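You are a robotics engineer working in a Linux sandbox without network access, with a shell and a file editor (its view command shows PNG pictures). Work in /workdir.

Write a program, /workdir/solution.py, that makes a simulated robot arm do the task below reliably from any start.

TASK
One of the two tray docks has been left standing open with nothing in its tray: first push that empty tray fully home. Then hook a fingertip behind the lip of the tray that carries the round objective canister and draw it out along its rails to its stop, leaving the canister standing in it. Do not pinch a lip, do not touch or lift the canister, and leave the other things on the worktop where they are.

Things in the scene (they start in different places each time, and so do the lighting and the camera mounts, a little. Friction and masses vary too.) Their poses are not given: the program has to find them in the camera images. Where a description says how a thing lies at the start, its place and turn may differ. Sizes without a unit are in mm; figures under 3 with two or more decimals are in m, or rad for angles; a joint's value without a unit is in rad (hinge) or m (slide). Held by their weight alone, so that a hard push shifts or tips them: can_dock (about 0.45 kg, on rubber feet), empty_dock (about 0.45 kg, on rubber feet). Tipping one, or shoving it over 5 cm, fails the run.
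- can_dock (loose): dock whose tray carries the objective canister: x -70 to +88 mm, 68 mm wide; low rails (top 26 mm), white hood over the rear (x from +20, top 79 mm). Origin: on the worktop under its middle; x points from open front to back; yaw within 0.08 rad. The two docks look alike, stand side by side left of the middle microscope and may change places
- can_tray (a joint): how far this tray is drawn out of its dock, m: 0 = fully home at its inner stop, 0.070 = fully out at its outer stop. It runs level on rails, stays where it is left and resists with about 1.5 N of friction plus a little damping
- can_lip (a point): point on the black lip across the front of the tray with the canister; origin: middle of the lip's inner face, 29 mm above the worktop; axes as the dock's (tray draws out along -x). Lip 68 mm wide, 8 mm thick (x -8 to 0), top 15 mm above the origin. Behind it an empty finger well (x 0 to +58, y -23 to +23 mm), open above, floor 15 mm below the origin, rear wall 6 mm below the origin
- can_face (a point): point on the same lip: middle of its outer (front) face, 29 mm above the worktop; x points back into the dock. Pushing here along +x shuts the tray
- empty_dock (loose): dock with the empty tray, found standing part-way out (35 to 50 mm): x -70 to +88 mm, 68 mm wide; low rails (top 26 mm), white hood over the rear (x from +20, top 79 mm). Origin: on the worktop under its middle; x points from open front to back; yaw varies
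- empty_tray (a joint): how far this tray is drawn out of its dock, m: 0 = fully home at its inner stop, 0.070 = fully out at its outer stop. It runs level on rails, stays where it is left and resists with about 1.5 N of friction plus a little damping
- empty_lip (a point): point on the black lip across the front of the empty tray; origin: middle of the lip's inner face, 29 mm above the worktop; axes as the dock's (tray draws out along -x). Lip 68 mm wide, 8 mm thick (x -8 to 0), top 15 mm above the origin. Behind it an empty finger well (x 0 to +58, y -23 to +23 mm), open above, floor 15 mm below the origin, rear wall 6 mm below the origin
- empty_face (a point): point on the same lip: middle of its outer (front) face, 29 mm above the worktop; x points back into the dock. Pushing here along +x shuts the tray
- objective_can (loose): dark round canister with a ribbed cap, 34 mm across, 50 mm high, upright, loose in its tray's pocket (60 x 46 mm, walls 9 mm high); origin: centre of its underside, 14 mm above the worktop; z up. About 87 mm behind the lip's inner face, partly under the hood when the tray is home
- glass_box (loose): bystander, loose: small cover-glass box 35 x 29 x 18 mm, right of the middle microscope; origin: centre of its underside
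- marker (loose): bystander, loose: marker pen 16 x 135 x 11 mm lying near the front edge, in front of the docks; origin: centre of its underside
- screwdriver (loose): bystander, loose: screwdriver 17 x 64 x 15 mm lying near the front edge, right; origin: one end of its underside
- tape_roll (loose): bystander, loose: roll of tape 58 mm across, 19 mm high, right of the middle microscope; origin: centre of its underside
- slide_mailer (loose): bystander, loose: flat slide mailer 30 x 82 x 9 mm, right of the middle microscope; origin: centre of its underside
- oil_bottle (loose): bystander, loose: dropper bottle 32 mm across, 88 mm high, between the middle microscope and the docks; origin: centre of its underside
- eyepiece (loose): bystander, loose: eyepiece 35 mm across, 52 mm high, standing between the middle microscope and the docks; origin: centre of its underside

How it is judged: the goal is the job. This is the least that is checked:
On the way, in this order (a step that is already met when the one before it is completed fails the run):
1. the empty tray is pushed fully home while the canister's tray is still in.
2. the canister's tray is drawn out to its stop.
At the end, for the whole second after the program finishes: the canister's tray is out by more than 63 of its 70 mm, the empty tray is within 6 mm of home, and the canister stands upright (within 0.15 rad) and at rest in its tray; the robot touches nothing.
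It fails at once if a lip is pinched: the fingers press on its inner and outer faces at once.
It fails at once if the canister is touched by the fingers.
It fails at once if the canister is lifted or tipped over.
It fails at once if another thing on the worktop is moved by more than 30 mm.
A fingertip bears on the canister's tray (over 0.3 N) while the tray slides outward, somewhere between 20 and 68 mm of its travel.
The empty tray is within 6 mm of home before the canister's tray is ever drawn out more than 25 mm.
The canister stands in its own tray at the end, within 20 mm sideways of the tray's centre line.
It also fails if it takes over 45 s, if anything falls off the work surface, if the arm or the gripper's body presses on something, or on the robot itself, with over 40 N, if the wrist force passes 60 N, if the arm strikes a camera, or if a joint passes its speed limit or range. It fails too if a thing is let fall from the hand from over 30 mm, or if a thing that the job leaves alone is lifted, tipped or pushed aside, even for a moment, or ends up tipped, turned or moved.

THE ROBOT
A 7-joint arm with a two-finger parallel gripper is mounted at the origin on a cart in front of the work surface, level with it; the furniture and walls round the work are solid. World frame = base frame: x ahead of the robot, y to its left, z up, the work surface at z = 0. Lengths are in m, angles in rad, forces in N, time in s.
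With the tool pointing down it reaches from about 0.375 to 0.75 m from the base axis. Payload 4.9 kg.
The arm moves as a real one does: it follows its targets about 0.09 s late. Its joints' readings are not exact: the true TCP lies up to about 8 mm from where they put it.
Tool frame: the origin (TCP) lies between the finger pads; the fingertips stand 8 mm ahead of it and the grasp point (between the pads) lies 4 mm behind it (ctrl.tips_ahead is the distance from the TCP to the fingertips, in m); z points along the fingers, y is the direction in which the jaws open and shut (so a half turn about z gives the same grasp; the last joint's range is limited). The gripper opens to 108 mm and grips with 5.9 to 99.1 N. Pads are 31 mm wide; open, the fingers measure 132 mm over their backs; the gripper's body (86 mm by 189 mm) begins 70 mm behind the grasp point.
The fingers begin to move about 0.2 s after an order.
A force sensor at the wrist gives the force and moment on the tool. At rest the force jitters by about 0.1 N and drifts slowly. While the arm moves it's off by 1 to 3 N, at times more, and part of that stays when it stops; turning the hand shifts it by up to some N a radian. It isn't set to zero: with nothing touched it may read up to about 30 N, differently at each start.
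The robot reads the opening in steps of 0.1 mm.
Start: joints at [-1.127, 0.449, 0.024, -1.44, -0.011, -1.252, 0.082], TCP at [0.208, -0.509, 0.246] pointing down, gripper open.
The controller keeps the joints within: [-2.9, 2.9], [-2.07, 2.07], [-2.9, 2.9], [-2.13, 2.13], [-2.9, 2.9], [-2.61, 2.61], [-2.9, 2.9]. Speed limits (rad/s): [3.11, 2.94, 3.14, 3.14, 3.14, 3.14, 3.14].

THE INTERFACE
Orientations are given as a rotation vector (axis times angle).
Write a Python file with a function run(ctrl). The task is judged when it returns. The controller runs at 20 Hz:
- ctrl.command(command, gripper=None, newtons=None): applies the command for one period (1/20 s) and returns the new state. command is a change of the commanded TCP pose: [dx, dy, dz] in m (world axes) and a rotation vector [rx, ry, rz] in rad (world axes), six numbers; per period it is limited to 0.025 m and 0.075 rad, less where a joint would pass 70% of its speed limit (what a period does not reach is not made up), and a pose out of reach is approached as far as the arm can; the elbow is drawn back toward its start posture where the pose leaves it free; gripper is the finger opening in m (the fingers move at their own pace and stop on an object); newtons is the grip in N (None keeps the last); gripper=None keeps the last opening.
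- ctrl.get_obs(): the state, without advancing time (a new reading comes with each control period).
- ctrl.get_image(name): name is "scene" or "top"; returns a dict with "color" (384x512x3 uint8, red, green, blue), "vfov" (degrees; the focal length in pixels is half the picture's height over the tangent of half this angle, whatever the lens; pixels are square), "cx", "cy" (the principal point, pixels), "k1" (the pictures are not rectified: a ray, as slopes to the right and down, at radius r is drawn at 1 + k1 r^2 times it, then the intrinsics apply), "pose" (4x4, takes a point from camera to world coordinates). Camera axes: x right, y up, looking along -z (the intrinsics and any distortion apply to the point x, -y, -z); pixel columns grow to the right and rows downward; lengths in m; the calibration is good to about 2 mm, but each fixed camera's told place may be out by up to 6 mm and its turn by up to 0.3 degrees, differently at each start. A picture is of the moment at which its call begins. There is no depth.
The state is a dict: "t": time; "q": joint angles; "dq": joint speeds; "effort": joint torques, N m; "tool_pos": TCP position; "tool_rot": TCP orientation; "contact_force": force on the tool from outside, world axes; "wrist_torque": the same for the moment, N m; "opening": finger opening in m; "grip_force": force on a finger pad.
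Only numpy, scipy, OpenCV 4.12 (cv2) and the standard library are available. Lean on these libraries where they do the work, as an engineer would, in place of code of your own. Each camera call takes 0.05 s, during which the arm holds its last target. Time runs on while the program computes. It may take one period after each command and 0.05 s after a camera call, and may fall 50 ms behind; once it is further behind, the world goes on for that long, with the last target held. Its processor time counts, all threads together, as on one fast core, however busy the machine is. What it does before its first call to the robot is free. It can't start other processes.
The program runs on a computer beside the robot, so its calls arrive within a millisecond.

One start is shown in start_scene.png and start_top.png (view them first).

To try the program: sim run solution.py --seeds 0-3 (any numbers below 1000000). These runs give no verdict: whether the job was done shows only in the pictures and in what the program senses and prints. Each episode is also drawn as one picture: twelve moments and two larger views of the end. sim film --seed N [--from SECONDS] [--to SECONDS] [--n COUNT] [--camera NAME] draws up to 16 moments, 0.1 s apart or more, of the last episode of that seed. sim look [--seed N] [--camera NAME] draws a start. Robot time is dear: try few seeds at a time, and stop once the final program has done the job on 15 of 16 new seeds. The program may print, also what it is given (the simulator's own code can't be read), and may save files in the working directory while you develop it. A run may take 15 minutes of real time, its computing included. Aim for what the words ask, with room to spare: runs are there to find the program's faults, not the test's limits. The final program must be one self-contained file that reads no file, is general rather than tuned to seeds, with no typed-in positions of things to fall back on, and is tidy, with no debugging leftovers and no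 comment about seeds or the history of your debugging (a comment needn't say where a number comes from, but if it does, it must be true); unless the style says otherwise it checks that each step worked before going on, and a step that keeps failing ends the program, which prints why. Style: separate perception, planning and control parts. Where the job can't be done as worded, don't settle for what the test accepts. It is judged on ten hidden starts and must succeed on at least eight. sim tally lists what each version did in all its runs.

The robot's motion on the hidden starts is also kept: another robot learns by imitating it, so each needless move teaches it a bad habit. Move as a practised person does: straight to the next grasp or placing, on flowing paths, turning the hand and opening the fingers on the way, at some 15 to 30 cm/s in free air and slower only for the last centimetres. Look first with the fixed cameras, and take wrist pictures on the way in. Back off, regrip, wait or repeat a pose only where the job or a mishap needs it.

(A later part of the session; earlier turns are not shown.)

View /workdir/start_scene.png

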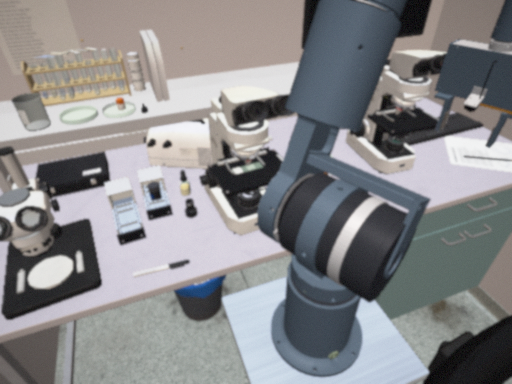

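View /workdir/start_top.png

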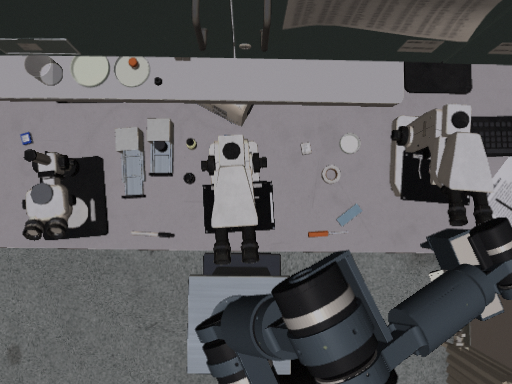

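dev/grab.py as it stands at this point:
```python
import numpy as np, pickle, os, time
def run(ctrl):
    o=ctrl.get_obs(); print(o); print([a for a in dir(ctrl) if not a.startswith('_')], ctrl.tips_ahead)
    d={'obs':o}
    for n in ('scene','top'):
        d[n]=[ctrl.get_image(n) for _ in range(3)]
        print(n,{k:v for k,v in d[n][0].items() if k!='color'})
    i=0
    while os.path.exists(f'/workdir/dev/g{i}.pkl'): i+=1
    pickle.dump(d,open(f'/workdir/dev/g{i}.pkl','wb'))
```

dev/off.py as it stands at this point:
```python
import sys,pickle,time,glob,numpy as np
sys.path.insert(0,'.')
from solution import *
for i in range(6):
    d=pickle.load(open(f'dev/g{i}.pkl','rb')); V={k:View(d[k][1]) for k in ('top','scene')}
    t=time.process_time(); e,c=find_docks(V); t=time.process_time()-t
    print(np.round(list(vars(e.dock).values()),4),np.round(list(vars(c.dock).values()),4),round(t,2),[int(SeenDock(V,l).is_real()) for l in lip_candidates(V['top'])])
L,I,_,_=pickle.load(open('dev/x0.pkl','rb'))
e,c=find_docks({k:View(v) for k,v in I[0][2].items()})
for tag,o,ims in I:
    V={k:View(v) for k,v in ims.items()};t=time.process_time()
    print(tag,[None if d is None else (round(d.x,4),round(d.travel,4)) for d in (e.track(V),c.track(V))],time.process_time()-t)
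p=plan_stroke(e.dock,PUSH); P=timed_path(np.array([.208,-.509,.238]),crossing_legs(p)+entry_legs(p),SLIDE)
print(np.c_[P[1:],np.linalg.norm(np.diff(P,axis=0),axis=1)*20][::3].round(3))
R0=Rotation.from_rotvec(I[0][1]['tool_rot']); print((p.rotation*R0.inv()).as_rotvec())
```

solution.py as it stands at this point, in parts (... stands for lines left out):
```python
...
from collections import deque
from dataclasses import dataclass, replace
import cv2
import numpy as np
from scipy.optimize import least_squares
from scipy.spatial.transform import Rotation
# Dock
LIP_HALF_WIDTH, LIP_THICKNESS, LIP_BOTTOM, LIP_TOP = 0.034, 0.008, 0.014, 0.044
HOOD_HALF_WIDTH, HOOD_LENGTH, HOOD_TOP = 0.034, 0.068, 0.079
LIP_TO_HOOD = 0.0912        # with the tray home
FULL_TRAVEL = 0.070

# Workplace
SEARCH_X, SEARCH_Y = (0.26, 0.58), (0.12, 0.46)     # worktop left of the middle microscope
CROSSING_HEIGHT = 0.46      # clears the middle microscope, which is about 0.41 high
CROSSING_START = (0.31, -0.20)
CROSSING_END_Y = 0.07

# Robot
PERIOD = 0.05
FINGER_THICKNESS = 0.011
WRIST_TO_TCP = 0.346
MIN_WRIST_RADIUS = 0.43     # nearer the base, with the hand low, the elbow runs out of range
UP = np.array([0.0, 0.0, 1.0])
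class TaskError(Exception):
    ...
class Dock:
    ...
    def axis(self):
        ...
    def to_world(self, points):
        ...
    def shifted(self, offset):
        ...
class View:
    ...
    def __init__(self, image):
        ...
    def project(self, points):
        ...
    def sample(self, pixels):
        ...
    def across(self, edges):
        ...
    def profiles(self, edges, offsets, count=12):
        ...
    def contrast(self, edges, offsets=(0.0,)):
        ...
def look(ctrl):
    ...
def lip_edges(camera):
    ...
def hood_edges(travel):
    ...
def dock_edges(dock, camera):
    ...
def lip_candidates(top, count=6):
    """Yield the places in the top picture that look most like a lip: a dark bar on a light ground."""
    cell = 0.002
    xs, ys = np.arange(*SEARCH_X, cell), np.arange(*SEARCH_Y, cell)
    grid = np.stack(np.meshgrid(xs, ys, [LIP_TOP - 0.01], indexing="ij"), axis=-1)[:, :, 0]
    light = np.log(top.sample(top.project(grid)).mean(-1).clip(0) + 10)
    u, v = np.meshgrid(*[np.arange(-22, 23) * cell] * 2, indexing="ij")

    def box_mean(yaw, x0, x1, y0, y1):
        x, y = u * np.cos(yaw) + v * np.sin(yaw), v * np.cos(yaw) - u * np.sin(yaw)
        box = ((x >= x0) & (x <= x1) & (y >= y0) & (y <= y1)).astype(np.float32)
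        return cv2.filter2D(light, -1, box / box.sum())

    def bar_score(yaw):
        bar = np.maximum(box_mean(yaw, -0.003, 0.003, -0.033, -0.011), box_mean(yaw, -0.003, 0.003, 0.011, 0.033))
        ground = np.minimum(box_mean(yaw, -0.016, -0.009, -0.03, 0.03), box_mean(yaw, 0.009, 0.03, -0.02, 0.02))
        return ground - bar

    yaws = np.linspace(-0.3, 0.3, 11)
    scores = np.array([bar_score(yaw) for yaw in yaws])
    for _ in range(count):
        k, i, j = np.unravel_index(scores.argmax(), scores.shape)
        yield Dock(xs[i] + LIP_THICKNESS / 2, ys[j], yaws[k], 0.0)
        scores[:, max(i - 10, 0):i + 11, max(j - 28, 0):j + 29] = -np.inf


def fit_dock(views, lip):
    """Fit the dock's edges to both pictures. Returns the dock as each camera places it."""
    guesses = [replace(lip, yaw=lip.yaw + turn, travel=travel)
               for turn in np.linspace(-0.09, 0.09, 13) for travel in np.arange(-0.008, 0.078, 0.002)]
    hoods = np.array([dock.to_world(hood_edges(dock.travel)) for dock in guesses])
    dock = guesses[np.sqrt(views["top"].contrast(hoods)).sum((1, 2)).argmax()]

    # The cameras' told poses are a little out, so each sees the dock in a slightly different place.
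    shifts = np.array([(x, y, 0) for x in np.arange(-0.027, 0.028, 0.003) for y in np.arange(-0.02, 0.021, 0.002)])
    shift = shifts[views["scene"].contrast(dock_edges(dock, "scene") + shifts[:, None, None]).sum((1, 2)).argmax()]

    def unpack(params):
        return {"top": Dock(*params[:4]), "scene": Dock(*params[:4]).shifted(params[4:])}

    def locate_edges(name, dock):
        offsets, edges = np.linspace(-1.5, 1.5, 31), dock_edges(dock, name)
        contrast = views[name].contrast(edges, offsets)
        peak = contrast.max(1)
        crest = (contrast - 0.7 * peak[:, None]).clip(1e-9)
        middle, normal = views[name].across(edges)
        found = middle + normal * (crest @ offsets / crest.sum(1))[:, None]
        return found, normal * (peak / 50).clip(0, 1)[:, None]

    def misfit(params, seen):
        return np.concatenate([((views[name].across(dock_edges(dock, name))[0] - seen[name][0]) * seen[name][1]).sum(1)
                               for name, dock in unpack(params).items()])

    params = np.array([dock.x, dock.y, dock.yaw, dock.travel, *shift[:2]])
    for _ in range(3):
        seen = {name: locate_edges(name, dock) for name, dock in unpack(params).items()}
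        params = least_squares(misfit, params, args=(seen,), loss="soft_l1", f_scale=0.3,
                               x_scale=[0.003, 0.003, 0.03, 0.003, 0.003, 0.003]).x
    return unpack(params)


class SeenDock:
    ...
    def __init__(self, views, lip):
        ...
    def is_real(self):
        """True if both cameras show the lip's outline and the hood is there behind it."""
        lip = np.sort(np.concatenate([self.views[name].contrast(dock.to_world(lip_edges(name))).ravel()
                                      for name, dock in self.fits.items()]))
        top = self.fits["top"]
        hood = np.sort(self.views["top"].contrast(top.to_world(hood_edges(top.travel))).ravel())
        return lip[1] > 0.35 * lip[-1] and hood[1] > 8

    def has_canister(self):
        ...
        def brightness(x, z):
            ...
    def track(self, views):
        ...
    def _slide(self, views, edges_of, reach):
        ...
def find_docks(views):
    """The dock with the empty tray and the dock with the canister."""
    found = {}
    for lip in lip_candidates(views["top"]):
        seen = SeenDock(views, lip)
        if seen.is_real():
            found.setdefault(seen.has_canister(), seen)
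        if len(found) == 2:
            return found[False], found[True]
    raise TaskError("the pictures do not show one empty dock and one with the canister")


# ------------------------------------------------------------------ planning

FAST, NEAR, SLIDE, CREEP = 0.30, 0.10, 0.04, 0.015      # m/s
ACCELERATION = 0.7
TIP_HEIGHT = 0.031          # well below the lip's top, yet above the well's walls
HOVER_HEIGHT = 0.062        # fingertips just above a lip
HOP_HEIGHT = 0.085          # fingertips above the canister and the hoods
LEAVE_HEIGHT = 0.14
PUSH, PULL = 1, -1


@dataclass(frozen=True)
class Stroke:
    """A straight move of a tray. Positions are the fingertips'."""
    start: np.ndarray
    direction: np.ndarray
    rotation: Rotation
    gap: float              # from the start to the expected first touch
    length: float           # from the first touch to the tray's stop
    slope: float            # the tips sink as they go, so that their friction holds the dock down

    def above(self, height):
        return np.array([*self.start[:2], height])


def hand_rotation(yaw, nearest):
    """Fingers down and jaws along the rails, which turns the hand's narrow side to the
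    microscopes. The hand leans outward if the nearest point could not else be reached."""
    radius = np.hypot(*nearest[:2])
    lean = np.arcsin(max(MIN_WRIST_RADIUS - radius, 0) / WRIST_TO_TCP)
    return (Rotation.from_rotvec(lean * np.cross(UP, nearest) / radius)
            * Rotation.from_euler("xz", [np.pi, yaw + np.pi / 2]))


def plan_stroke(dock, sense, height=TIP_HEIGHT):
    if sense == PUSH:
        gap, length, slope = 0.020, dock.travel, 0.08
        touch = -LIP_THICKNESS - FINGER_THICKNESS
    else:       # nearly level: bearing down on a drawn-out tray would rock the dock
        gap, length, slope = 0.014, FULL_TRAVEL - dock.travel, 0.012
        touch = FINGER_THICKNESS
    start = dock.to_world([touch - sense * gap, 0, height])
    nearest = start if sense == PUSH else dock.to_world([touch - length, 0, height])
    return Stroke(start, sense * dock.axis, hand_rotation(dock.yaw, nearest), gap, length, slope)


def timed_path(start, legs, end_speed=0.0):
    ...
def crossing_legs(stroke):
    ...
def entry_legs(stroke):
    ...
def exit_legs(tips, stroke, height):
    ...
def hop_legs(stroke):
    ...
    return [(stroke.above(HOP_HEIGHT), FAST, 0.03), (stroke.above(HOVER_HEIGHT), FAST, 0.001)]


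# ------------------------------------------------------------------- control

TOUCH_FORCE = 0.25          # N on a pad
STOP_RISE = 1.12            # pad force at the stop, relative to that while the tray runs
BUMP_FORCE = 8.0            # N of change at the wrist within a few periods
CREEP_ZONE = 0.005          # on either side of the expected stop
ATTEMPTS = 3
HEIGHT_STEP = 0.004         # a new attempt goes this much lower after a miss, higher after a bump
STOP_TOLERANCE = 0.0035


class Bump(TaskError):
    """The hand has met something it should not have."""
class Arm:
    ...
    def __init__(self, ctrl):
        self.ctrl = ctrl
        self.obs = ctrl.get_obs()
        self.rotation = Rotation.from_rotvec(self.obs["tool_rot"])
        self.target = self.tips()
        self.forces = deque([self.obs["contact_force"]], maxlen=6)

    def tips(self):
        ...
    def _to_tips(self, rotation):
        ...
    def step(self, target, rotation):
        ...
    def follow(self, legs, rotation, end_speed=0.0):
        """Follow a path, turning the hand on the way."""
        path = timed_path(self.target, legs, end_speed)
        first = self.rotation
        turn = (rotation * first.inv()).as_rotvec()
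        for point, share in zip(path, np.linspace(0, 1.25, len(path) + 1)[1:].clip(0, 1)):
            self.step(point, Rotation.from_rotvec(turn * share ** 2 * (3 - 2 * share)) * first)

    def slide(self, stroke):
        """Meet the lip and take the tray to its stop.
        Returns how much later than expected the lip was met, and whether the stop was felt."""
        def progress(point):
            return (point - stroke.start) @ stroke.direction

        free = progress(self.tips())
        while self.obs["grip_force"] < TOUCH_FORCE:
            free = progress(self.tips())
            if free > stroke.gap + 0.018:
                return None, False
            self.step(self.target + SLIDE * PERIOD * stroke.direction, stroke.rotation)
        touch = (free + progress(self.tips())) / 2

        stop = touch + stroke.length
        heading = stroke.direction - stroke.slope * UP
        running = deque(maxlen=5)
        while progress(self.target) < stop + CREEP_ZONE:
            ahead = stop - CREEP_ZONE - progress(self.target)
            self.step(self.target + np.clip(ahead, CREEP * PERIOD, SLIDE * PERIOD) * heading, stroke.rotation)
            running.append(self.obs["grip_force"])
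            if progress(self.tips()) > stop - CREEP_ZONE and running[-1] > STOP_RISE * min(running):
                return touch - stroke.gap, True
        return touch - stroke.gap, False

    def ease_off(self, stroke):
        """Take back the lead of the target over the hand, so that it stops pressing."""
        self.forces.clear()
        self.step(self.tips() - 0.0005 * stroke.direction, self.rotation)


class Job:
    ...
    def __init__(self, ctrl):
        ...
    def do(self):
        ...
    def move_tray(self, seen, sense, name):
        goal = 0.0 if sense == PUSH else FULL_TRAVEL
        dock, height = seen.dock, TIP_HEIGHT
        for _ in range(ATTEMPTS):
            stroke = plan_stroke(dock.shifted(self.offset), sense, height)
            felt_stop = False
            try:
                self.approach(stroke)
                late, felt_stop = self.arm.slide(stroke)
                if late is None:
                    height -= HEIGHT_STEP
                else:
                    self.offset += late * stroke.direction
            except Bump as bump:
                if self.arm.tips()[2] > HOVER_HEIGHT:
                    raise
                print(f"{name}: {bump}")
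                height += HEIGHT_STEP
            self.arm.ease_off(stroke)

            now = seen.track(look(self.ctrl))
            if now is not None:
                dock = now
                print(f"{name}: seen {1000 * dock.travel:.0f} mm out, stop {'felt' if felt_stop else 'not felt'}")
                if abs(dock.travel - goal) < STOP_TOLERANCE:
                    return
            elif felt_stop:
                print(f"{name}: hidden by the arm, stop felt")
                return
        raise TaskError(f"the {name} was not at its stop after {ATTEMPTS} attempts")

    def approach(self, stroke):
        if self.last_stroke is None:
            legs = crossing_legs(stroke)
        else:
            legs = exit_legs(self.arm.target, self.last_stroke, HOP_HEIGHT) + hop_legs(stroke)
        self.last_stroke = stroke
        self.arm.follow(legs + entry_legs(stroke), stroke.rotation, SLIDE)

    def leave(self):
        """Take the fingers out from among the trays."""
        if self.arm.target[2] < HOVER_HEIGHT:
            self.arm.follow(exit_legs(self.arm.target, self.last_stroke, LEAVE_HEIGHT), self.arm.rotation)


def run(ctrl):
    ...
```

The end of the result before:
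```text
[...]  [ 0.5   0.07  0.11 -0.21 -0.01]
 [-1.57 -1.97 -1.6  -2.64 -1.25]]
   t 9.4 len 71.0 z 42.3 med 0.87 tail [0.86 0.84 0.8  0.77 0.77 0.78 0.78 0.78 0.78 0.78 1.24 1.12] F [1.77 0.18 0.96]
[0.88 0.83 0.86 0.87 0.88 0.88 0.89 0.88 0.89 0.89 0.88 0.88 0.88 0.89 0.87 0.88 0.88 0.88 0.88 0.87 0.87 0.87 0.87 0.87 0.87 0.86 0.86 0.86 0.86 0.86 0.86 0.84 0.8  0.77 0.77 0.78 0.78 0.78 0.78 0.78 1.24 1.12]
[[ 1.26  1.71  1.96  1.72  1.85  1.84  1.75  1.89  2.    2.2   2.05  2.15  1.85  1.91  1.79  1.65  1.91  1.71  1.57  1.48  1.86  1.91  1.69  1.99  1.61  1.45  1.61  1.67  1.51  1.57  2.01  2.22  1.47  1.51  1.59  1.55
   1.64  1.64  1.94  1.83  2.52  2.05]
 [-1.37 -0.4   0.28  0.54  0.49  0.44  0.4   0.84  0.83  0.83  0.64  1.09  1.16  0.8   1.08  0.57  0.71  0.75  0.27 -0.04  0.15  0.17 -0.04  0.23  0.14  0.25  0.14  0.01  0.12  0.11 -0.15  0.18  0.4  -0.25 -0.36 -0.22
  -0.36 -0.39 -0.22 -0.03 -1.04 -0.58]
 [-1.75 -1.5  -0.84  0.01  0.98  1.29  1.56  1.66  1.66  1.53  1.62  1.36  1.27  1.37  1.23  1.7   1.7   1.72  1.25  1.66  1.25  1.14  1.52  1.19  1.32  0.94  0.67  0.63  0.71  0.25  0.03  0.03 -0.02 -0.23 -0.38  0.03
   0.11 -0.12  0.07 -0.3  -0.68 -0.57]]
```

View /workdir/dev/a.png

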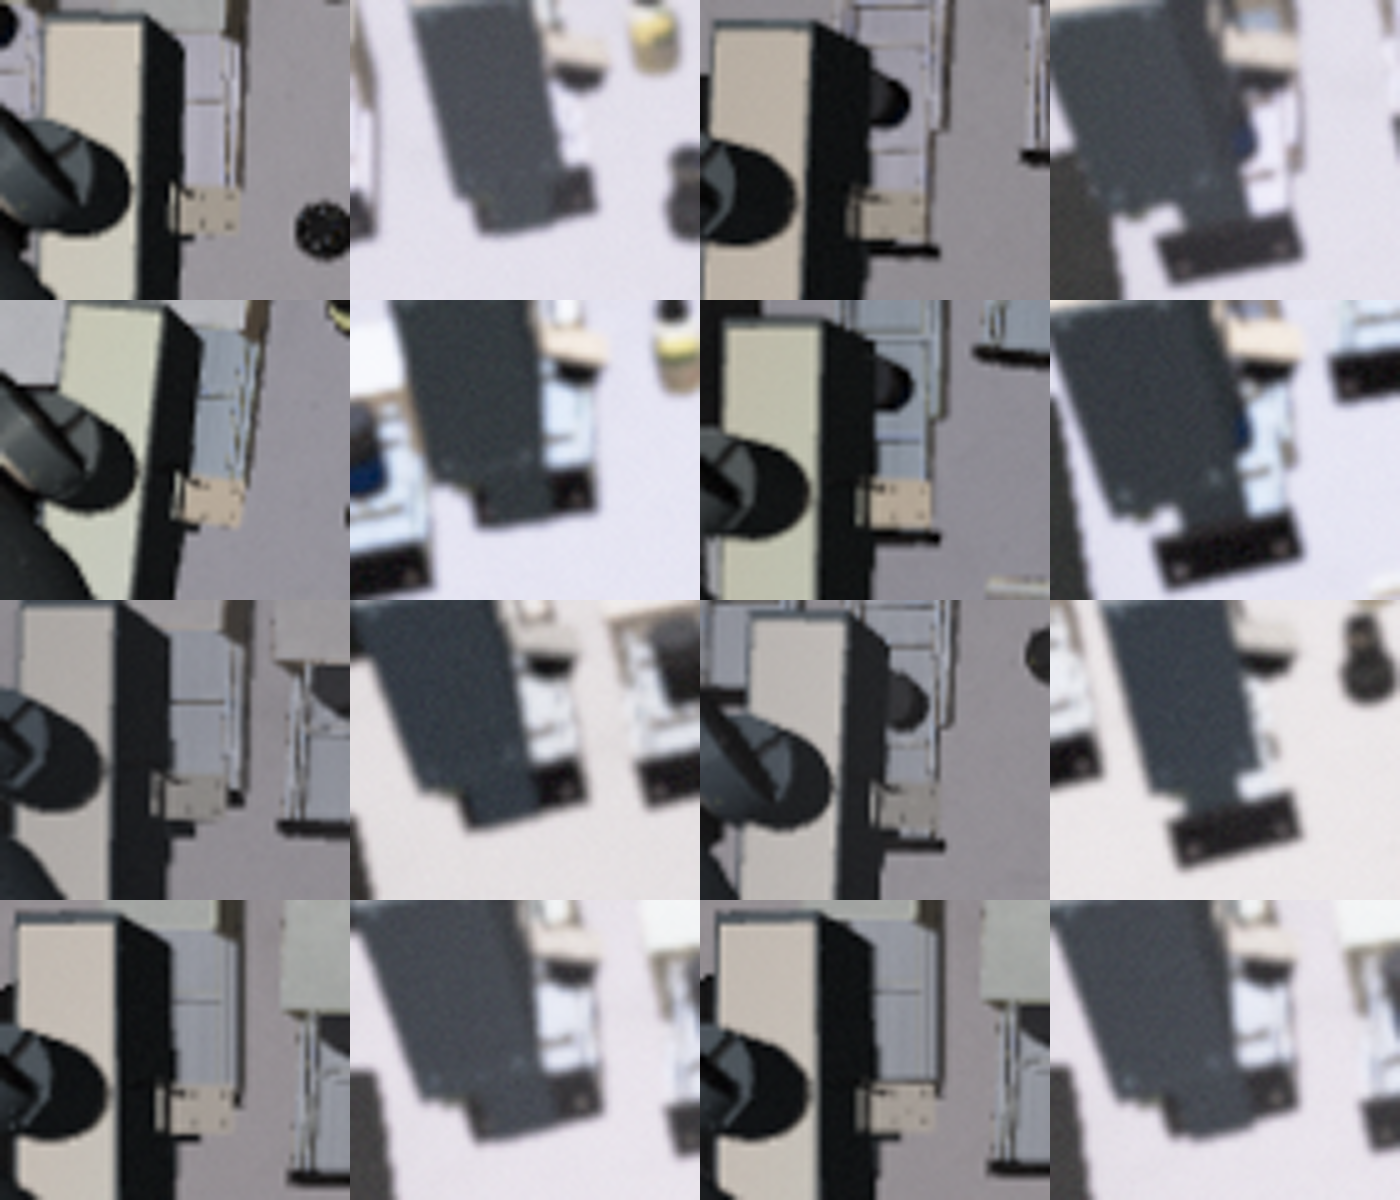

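```bash
cd /workdir; python3 - <<'E'
s=open('solution.py').read()
def rep(a,b):
    global s
    assert a in s,a
    s=s.replace(a,b)
rep("    slope: float            # the tips sink as they go, so that their friction holds the dock down\n",
    "    sinking: float          # for this far from the start, the tips sink as they go\n")
rep('''        return np.array([*self.start[:2], height])
''','''        return np.array([*self.start[:2], height])

    def progress(self, point):
        return (point - self.start) @ self.direction

    def heading(self, point):
        sinks = self.progress(point) < self.sinking
        return self.direction - sinks * SINK_SLOPE * UP

    def passes(self, point):
        """True if the point is low down and in line with the stroke."""
        return point[2] < HOVER_HEIGHT and abs(np.cross(point - self.start, self.direction)[2]) < 0.02
''')
rep('''        gap, length, slope = 0.020, dock.travel, 0.08
''','''        gap, length, sinking = 0.020, dock.travel, 0.080
''')
rep('''    else:       # nearly level: bearing down on a drawn-out tray would rock the dock
        gap, length, slope = 0.014, FULL_TRAVEL - dock.travel, 0.012
''','''    else:       # level after the first part: bearing down on a drawn-out tray would rock the dock
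        gap, length, sinking = 0.014, FULL_TRAVEL - dock.travel, 0.034 - dock.travel
''')
rep("gap, length, slope)","gap, length, sinking)")
rep("TIP_HEIGHT = 0.031","TIP_HEIGHT = 0.033")
rep("HOVER_HEIGHT = 0.062 ","SINK_SLOPE = 0.08           # sinking fingertips hold the dock down by their friction on the lip\nHOVER_HEIGHT = 0.062 ")
a=s.index("        def progress(point):"); b=s.index("class Job")
s=s[:a]+'''        def advance(distance):
            self.step(self.target + distance * stroke.heading(self.target), stroke.rotation)

        free = stroke.progress(self.tips())
        while self.obs["grip_force"] < TOUCH_FORCE:
            free = stroke.progress(self.tips())
            if free > stroke.gap + LIP_SEARCH:
                return None, False
            advance(SLIDE * PERIOD)
        touch = (free + stroke.progress(self.tips())) / 2

        stop = touch + stroke.length
        running = deque(maxlen=5)
        while stroke.progress(self.target) < stop + STOP_SEARCH:
            advance(np.clip(stop - CREEP_ZONE - stroke.progress(self.target), CREEP * PERIOD, SLIDE * PERIOD))
            running.append(self.obs["grip_force"])
            if stroke.progress(self.tips()) > stop - CREEP_ZONE and running[-1] > STOP_RISE * min(running):
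                return touch - stroke.gap, True
        return touch - stroke.gap, False

    def ease_off(self, stroke):
        """Take back the lead of the target over the hand, so that it stops pressing."""
        self.forces.clear()
        self.step(self.tips() - 0.0005 * stroke.direction, self.rotation)


'''+s[b:]
rep("        first = self.rotation\n","        self.forces.clear()\n        first = self.rotation\n")
rep('deque([self.obs["contact_force"]], maxlen=6)','deque(maxlen=6)')
rep("BUMP_FORCE = 8.0 ","BUMP_FORCE = 10.0")
rep("CREEP_ZONE = 0.005          # on either side of the expected stop\n","CREEP_ZONE = 0.005          # before the expected stop\nLIP_SEARCH, STOP_SEARCH = 0.018, 0.009      # how far beyond its expected place each is felt for\n")
rep('''                if self.arm.tips()[2] > HOVER_HEIGHT:''','''                if not stroke.passes(self.arm.tips()):''')
rep('''        self.last_stroke = stroke
        self.arm.follow(legs''','''        self.arm.follow(legs''')
rep('''            self.arm.ease_off(stroke)
''','''            self.last_stroke = stroke
            self.arm.ease_off(stroke)
''')
rep("if self.arm.target[2] < HOVER_HEIGHT:","if self.last_stroke is not None and self.arm.target[2] < HOVER_HEIGHT:")
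open('solution.py','w').write(s)
E
cat solution.py dev/wrap.txt > dev/t.py; sim run dev/t.py --seeds 4,5,7,8 | tee dev/out.txt; python3 dev/an.py $(awk '/key/{print $2}' dev/out.txt);python3 dev/an.py -v 327147 | tail -9
```

```text
seed 4: ran (13.48 s, 0.08 s of it while the program computed)
  peaks (forces smoothed over 0.04 s; joint_speed as a share of its limit): {'wrist_N': 4.57, 'joint_speed': 0.26}
  printed:
    empty tray: seen 2 mm out, stop felt
    canister's tray: seen 70 mm out, stop felt
    key 327147
seed 5: ran (13.12 s, 0.07 s of it while the program computed)
  peaks (forces smoothed over 0.04 s; joint_speed as a share of its limit): {'wrist_N': 4.31, 'joint_speed': 0.25}
  printed:
    empty tray: seen 0 mm out, stop felt
    canister's tray: seen 69 mm out, stop felt
    key 300535
seed 7: ran (13.37 s, 0.07 s of it while the program computed)
  peaks (forces smoothed over 0.04 s; joint_speed as a share of its limit): {'wrist_N': 7.13, 'joint_speed': 0.24}
  printed:
    empty tray: seen 0 mm out, stop felt
    canister's tray: seen 70 mm out, stop felt
    key 325985
seed 8: ran (13.32 s, 0.07 s of it while the program computed)
  peaks (forces smoothed over 0.04 s; joint_speed as a share of its limit): {'wrist_N': 3.57, 'joint_speed': 0.27}
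  printed:
    empty tray: seen -0 mm out, stop felt
    canister's tray: seen 70 mm out, stop felt
    key 300779
seed 4 drawn, picture: /workdir/pics/film_19_4.png
seed 5 drawn, picture: /workdir/pics/film_19_5.png
seed 7 drawn, picture: /workdir/pics/film_19_7.png
seed 8 drawn, picture: /workdir/pics/film_19_8.png
4 run
327147 E [403.98 246.89  -0.04  49.26] C [474.64 363.23  -0.05   0.27] dock shove [2.0, -3.0] q4min -2.07 q7 -0.88 0.08
   t 5.4 len 48.4 z 35.6 med 0.90 tail [0.9  0.9  0.9  0.86 0.82 0.81 0.8  0.8  0.8  0.81 1.74 1.87] F [-1.81  0.34  1.63]
   t 9.0 len 72.6 z 38.9 med 0.88 tail [0.77 0.78 0.78 0.79 0.79 0.79 0.79 0.79 0.79 0.87 1.02 0.94] F [ 1.44 -0.22  0.55]
300535 E [423.   261.65  -0.12  42.38] C [430.4  348.49  -0.01  -0.25] dock shove [1.0, -3.5] q4min -2.0 q7 -0.81 0.08
   t 5.3 len 42.4 z 36.4 med 0.90 tail [0.9  0.88 0.84 0.82 0.8  0.81 0.8  0.81 0.82 0.83 1.73 1.64] F [-1.63  0.11  1.45]
   t 8.6 len 72.7 z 38.8 med 0.88 tail [0.77 0.78 0.78 0.79 0.79 0.79 0.79 0.79 0.79 0.79 0.99 0.89] F [ 1.22 -0.32  0.46]
325985 E [397.14 350.52   0.    47.56] C [394.21 249.57  -0.04  -0.94] dock shove [-0.5, -0.5] q4min -2.03 q7 -0.89 0.08
   t 5.6 len 46.7 z 35.5 med 0.90 tail [0.9  0.87 0.84 0.81 0.8  0.8  0.8  0.81 0.82 2.54 2.67 0.  ] F [-1.72 -0.37  1.52]
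   t 9.1 len 70.3 z 38.7 med 0.88 tail [0.87 0.87 0.85 0.81 0.78 0.78 0.78 0.79 0.79 0.79 1.28 1.1 ] F [ 1.61 -0.01  0.53]
300779 E [358.02 263.74  -0.39  43.23] C [472.47 338.12   0.06   1.  ] dock shove [1.5, -2.5] q4min -2.1 q7 -0.87 0.08
   t 5.3 len 44.1 z 36.4 med 0.90 tail [0.9  0.87 0.82 0.83 0.82 0.82 0.82 0.82 0.82 0.82 1.45 1.36] F [-1.83  0.5   1.51]
   t 8.8 len 72.2 z 38.9 med 0.88 tail [0.77 0.78 0.79 0.79 0.79 0.79 0.79 0.79 0.79 0.79 1.08 0.87] F [ 1.65 -0.07  0.75]
   t 9.0 len 72.6 z 38.9 med 0.88 tail [0.77 0.78 0.78 0.79 0.79 0.79 0.79 0.79 0.79 0.87 1.02 0.94] F [ 1.44 -0.22  0.55]
[0.84 0.78 0.87 0.9  0.9  0.91 0.9  0.9  0.9  0.9  0.9  0.9  0.89 0.89 0.89 0.89 0.89 0.89 0.89 0.89 0.88 0.88 0.88 0.88 0.87 0.87 0.87 0.87 0.87 0.87 0.87 0.83 0.78 0.77 0.78 0.78 0.79 0.79 0.79 0.79 0.79 0.79 0.87
 1.02 0.94]
[[ 1.84  1.54  1.49  1.67  1.15  1.83  1.87  1.68  1.45  1.28  1.75  1.56  1.65  1.84  1.62  1.44  1.59  1.74  1.06  1.63  1.56  1.11  1.11  1.4   1.36  1.55  1.43  1.16  1.5   1.17  1.28  1.    1.07  0.85  1.09  1.34
   1.22  1.47  1.04  1.41  1.51  1.41  1.3   1.76  1.16]
 [-0.28 -0.45 -0.28 -0.58  0.03 -0.42 -0.24  0.06  0.08  0.39  0.16  0.17  0.22  0.64  0.36  0.16  0.07  0.   -0.22 -0.31 -0.59 -0.26  0.08 -0.13  0.05  0.43 -0.33 -0.39 -0.13 -0.09 -0.3  -0.41 -0.44 -0.77 -0.7  -0.71
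  -0.42 -0.39 -0.27 -0.05 -0.02 -0.18 -0.13 -0.5  -0.78]
 [-1.73 -1.46  0.55  2.19  2.02  1.74  1.32  1.84  1.68  1.43  1.76  1.79  1.87  1.65  1.54  1.46  1.66  1.36  1.7   1.25  1.25  0.64  0.64  0.71  0.71  0.38  0.22 -0.01 -0.1   0.08 -0.19 -0.4  -0.55 -0.38 -0.08 -0.43
  -0.59 -0.44 -0.25 -0.4  -0.39 -0.13 -0.17 -0.43 -0.75]]
```

```bash
cd /workdir; for s in $(seq 8 55); do sim look --seed $s --camera top; done > dev/looks.txt; tail -2 dev/looks.txt; python3 - <<'E'
import cv2,numpy as np
fs=[l.split()[-1] for l in open('dev/looks.txt') if 'picture' in l]
print(len(fs),cv2.imread(fs[0]).shape)
ts=[]
for i,f in enumerate(fs):
    a=cv2.imread(f); k=a.shape[1]/512
    t=cv2.resize(a[int(100*k):int(250*k),int(85*k):int(235*k)],(210,210),interpolation=cv2.INTER_CUBIC); cv2.putText(t,str(8+i),(2,14),0,.5,(0,0,255),1); ts.append(t)
cv2.imwrite('dev/a.png',np.vstack([np.hstack(ts[i:i+8]) for i in range(0,len(ts)-7,8)]))
E
```

View /workdir/dev/a.png

```text
picture: /workdir/pics/look_49.png
picture: /workdir/pics/look_50.png
48 (384, 512, 3)
```

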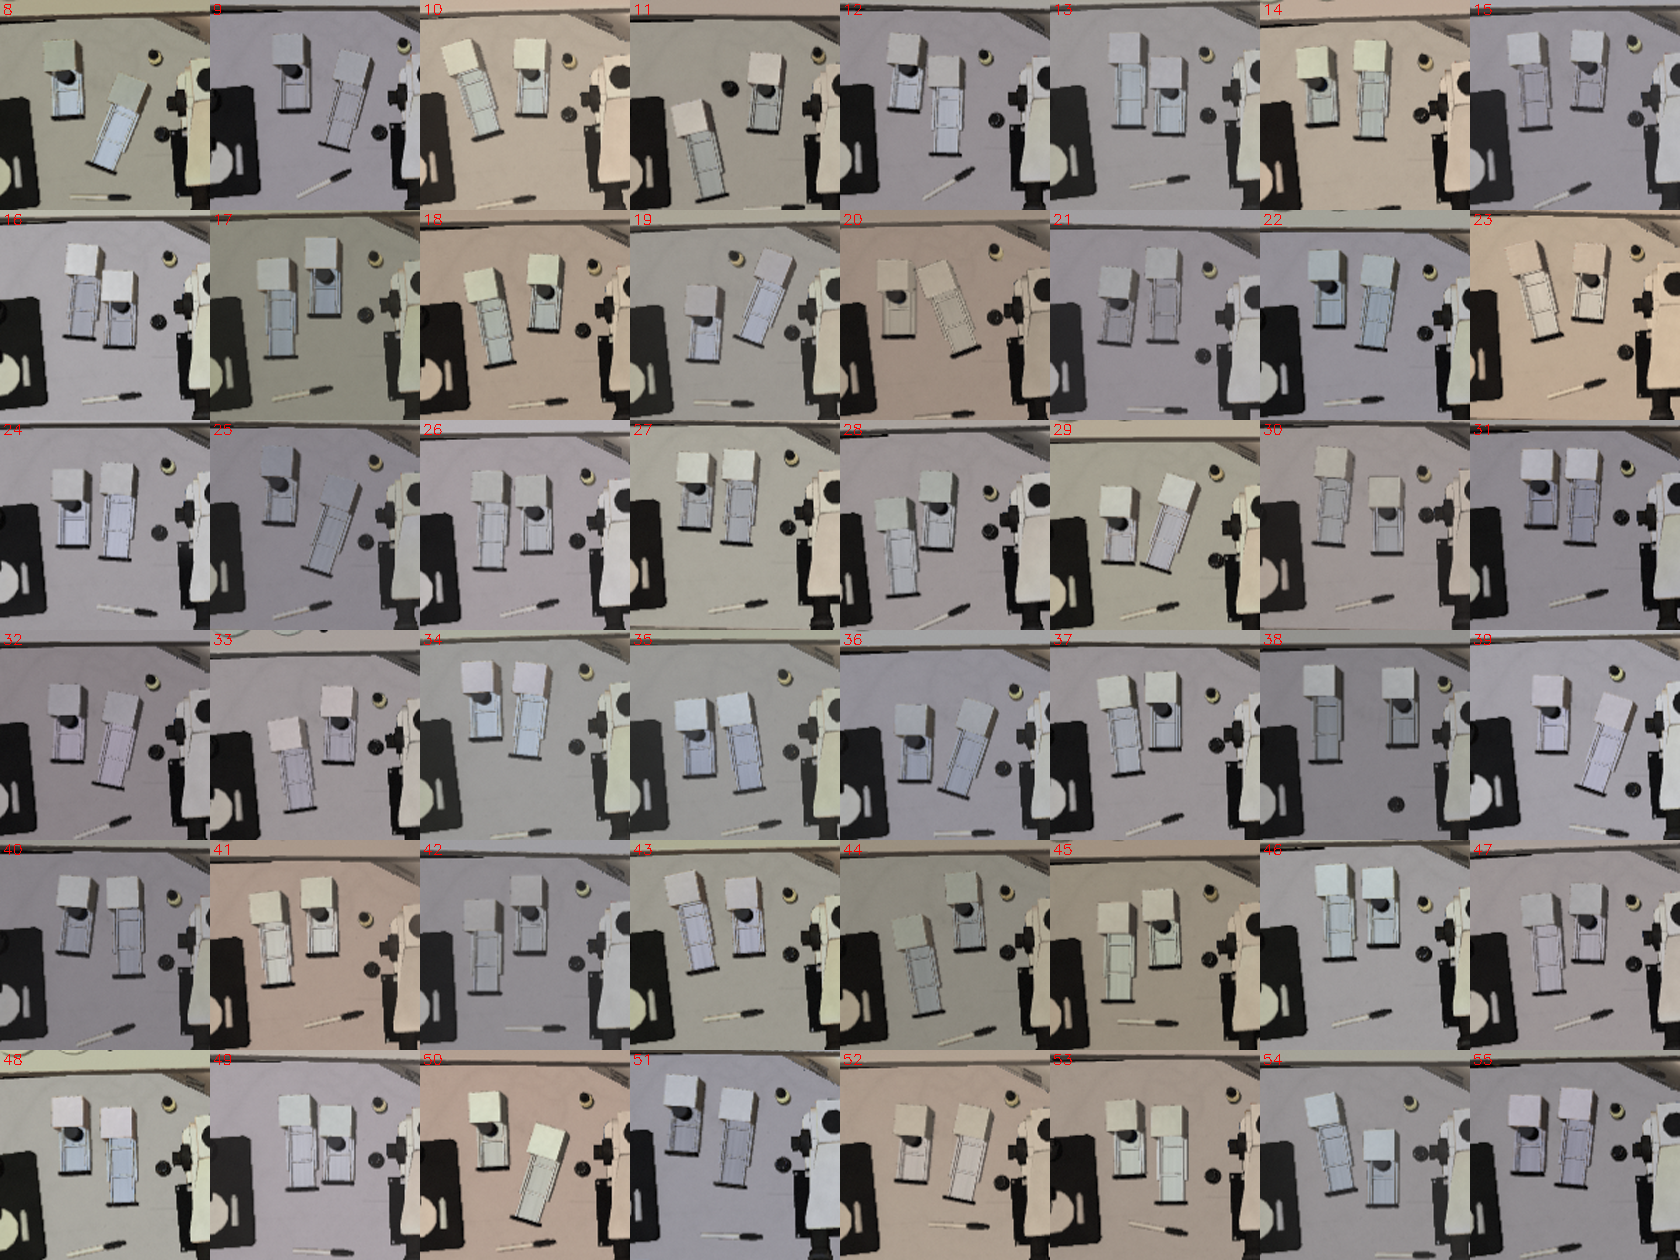

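```bash
cd /workdir; python3 - <<'E'
s=open('solution.py').read()
def rep(a,b):
    global s
    assert a in s,a
    s=s.replace(a,b)
rep("(0.26, 0.58), (0.12, 0.46)","(0.24, 0.58), (0.12, 0.46)")
rep("np.linspace(-0.3, 0.3, 11)","np.linspace(-0.54, 0.54, 19)")
a=s.index("    guesses = [replace"); b=s.index("    def unpack")
s=s[:a]+'''    # The cameras' told poses are a little out, so each sees the dock in a slightly different place.
    shifts = np.array([(x, y, 0) for x in np.arange(-0.027, 0.028, 0.002) for y in np.arange(-0.02, 0.021, 0.002)])
    outlines = lip.to_world(lip_edges("scene")) + shifts[:, None, None]
    shift = shifts[views["scene"].contrast(outlines).sum((1, 2)).argmax()]

    guesses = [replace(lip, yaw=lip.yaw + turn, travel=travel)
               for turn in np.linspace(-0.09, 0.09, 13) for travel in np.arange(-0.008, 0.078, 0.002)]
    hoods = np.array([dock.to_world(hood_edges(dock.travel)) for dock in guesses])
    support = np.sqrt(views["top"].contrast(hoods)) + np.sqrt(views["scene"].contrast(hoods + shift))
    dock = guesses[support.sum((1, 2)).argmax()]

'''+s[b:]
rep("hood[1] > 8","hood[2] > 15")
rep("HOP_HEIGHT = 0.085          # fingertips above the canister and the hoods","HOP_HEIGHT = 0.10           # fingertips above the canister, the hoods and the oil bottle")
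rep('''        turn = (rotation * first.inv()).as_rotvec()
        for point, share in zip(path, np.linspace(0, 1.25,''','''        turn = hand_turn(first, rotation)
        for point, share in zip(path, np.linspace(0, 1.2,''')
rep('''def plan_stroke(''','''def hand_turn(first, last):
    """Rotation vector between two hand rotations. A wide turn goes anticlockwise, with the
    base's swing, so that the last joint stays near the middle of its range."""
    turn = (last * first.inv()).as_rotvec()
    return turn * (1 - 2 * np.pi / np.linalg.norm(turn)) if turn[2] < -np.pi / 2 else turn


def plan_stroke(''')
open('solution.py','w').write(s)
E
sim run dev/grab.py --seeds 13,19,25,30,38,44,49,52 | grep -c ran
cat > dev/off.py <<'E'
import sys,pickle,time,glob,numpy as np
sys.path.insert(0,'.')
from solution import *
np.set_printoptions(linewidth=220,suppress=True,precision=2)
f=lambda d:np.array([d.x*1e3,d.y*1e3,d.yaw,d.travel*1e3]); ts=[]
for fn in sorted(glob.glob('dev/g*.pkl'))+sorted(glob.glob('dev/r*.pkl')):
    d=pickle.load(open(fn,'rb')); ims={k:d[k][1] for k in ('top','scene')} if 'dev/g' in fn else {n:im for n,o,im in d[1][:2]}
    V={k:View(v) for k,v in ims.items()}
    t=time.process_time(); e,c=find_docks(V); t=time.process_time()-t
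    def q(s):
        lip=np.sort(np.concatenate([V[n].contrast(d.to_world(lip_edges(n))).ravel() for n,d in s.fits.items()])); top=s.fits['top']
        return '%.2f/%d'%(lip[1]/lip[-1],np.sort(V['top'].contrast(top.to_world(hood_edges(top.travel))).ravel())[2])
    print(fn[4:-4],f(e.dock),f(c.dock),round(t,2),[q(SeenDock(V,l)) for l in lip_candidates(V['top'],5)])
    if 'dev/g' in fn and int(fn[5:-4])>5:
      for n in V:
        cc=V[n].project(np.array([.48,.29,.04])).astype(int)-48; a=cv2.resize(ims[n]['color'][cc[1]:cc[1]+96,cc[0]:cc[0]+96,::-1],None,fx=4,fy=4,interpolation=cv2.INTER_CUBIC)
        for s in (e,c):
            for p in (V[n].project(dock_edges(s.fits[n],n))-cc+.5)*4: cv2.line(a,tuple(p[0].astype(int)),tuple(p[1].astype(int)),(0,0,255) if s is c else (0,255,0),1)
        ts.append(a)
cv2.imwrite('dev/a.png',np.vstack([np.hstack(ts[i:i+4]) for i in range(0,len(ts)-3,4)]))
E
python3 dev/off.py
```

View /workdir/dev/a.png

```text
8
g0 [372.66 225.12   0.03  44.91] [377.94 330.58   0.03  -0.06] 0.23 ['0.84/177', '0.67/74', '0.01/26', '0.34/55', '0.05/1']
g1 [370.95 252.16  -0.12  40.85] [429.55 337.52   0.07   0.21] 0.25 ['0.78/150', '0.79/94', '0.01/15', '0.15/31', '0.07/30']
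g10 [435.81 360.53   0.04  41.45] [470.86 194.22   0.01  -0.09] 0.27 ['0.83/112', '0.79/181', '0.01/21', '0.01/26', '0.01/13']
g11 [340.25 315.58   0.17  50.02] [482.2  224.94   0.06   0.75] 0.2 ['0.92/121', '0.95/84', '0.00/7', '0.12/26', '0.02/0']
g12 [404.26 309.77   0.09  36.97] [420.58 233.19   0.02  -1.19] 0.21 ['0.70/49', '0.77/146', '0.02/75', '0.32/46', '0.24/1']
g13 [390.79 226.7   -0.19  41.98] [432.33 333.39  -0.06  -0.45] 0.22 ['0.61/138', '0.57/36', '0.01/21', '0.04/2', '0.06/36']
g2 [427.6  345.34   0.04  43.94] [460.41 249.21  -0.07  -0.04] 0.23 ['0.55/69', '0.55/209', '0.11/3', '0.02/41', '0.02/20']
g3 [419.53 336.91   0.13  46.05] [464.51 246.22  -0.05   0.36] 0.2 ['0.74/150', '0.75/199', '0.18/40', '0.00/1', '0.10/9']
g4 [403.98 246.89  -0.04  49.27] [474.63 363.24  -0.05   0.28] 0.21 ['0.79/152', '0.71/80', '0.01/97', '0.11/18', '0.03/41']
g5 [423.   261.65  -0.12  42.39] [430.4  348.48  -0.01  -0.25] 0.27 ['0.93/167', '0.89/79', '0.01/47', '0.12/13', '0.06/39']
g6 [419.03 355.1   -0.05  46.58] [400.7  226.08   0.    -0.64] 0.28 ['0.94/90', '0.81/111', '0.05/0', '0.01/1', '0.16/27']
g7 [358.81 244.53  -0.28  47.25] [462.63 331.34  -0.     0.73] 0.27 ['0.90/114', '0.87/39', '0.14/39', '0.01/8', '0.05/30']
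g8 [427.43 237.75  -0.37  40.69] [386.08 340.9   -0.05  -0.98] 0.25 ['0.82/141', '0.75/44', '0.16/14', '0.02/7', '0.24/6']
g9 [428.19 332.19  -0.01  38.3 ] [409.92 238.96   0.08   0.92] 0.2 ['0.78/112', '0.81/77', '0.01/97', '0.02/1', '0.01/25']
r300535 [423.   261.65  -0.12  42.38] [430.4  348.49  -0.01  -0.25] 0.19 ['0.92/168', '0.89/79', '0.01/46', '0.12/14', '0.06/40']
r300779 [358.02 263.74  -0.39  43.23] [472.47 338.12   0.06   1.  ] 0.19 ['0.62/149', '0.64/35', '0.03/27', '0.03/2', '0.04/0']
r308424 [457.51 347.93   0.02  39.75] [477.42 252.32  -0.01   0.75] 0.19 ['0.77/92', '0.94/142', '0.16/28', '0.02/19', '0.19/0']
r311534 [419.53 336.9    0.13  46.05] [464.49 246.21  -0.05   0.42] 0.19 ['0.73/150', '0.75/201', '0.16/2', '0.00/0', '0.10/9']
r325262 [370.95 252.16  -0.12  40.86] [429.56 337.51   0.07   0.2 ] 0.2 ['0.79/148', '0.79/94', '0.01/16', '0.15/31', '0.07/30']
r325985 [397.22 342.52   0.    46.13] [394.21 249.57  -0.04  -0.94] 0.2 ['0.79/153', '0.78/19', '0.12/28', '0.00/68', '0.16/8']
r326785 [372.66 225.12   0.03  44.92] [377.93 330.59   0.03  -0.04] 0.19 ['0.84/176', '0.68/73', '0.01/26', '0.33/54', '0.05/19']
r327147 [403.98 246.89  -0.04  49.25] [474.64 363.23  -0.05   0.27] 0.19 ['0.79/152', '0.71/80', '0.01/98', '0.09/19', '0.05/43']
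```

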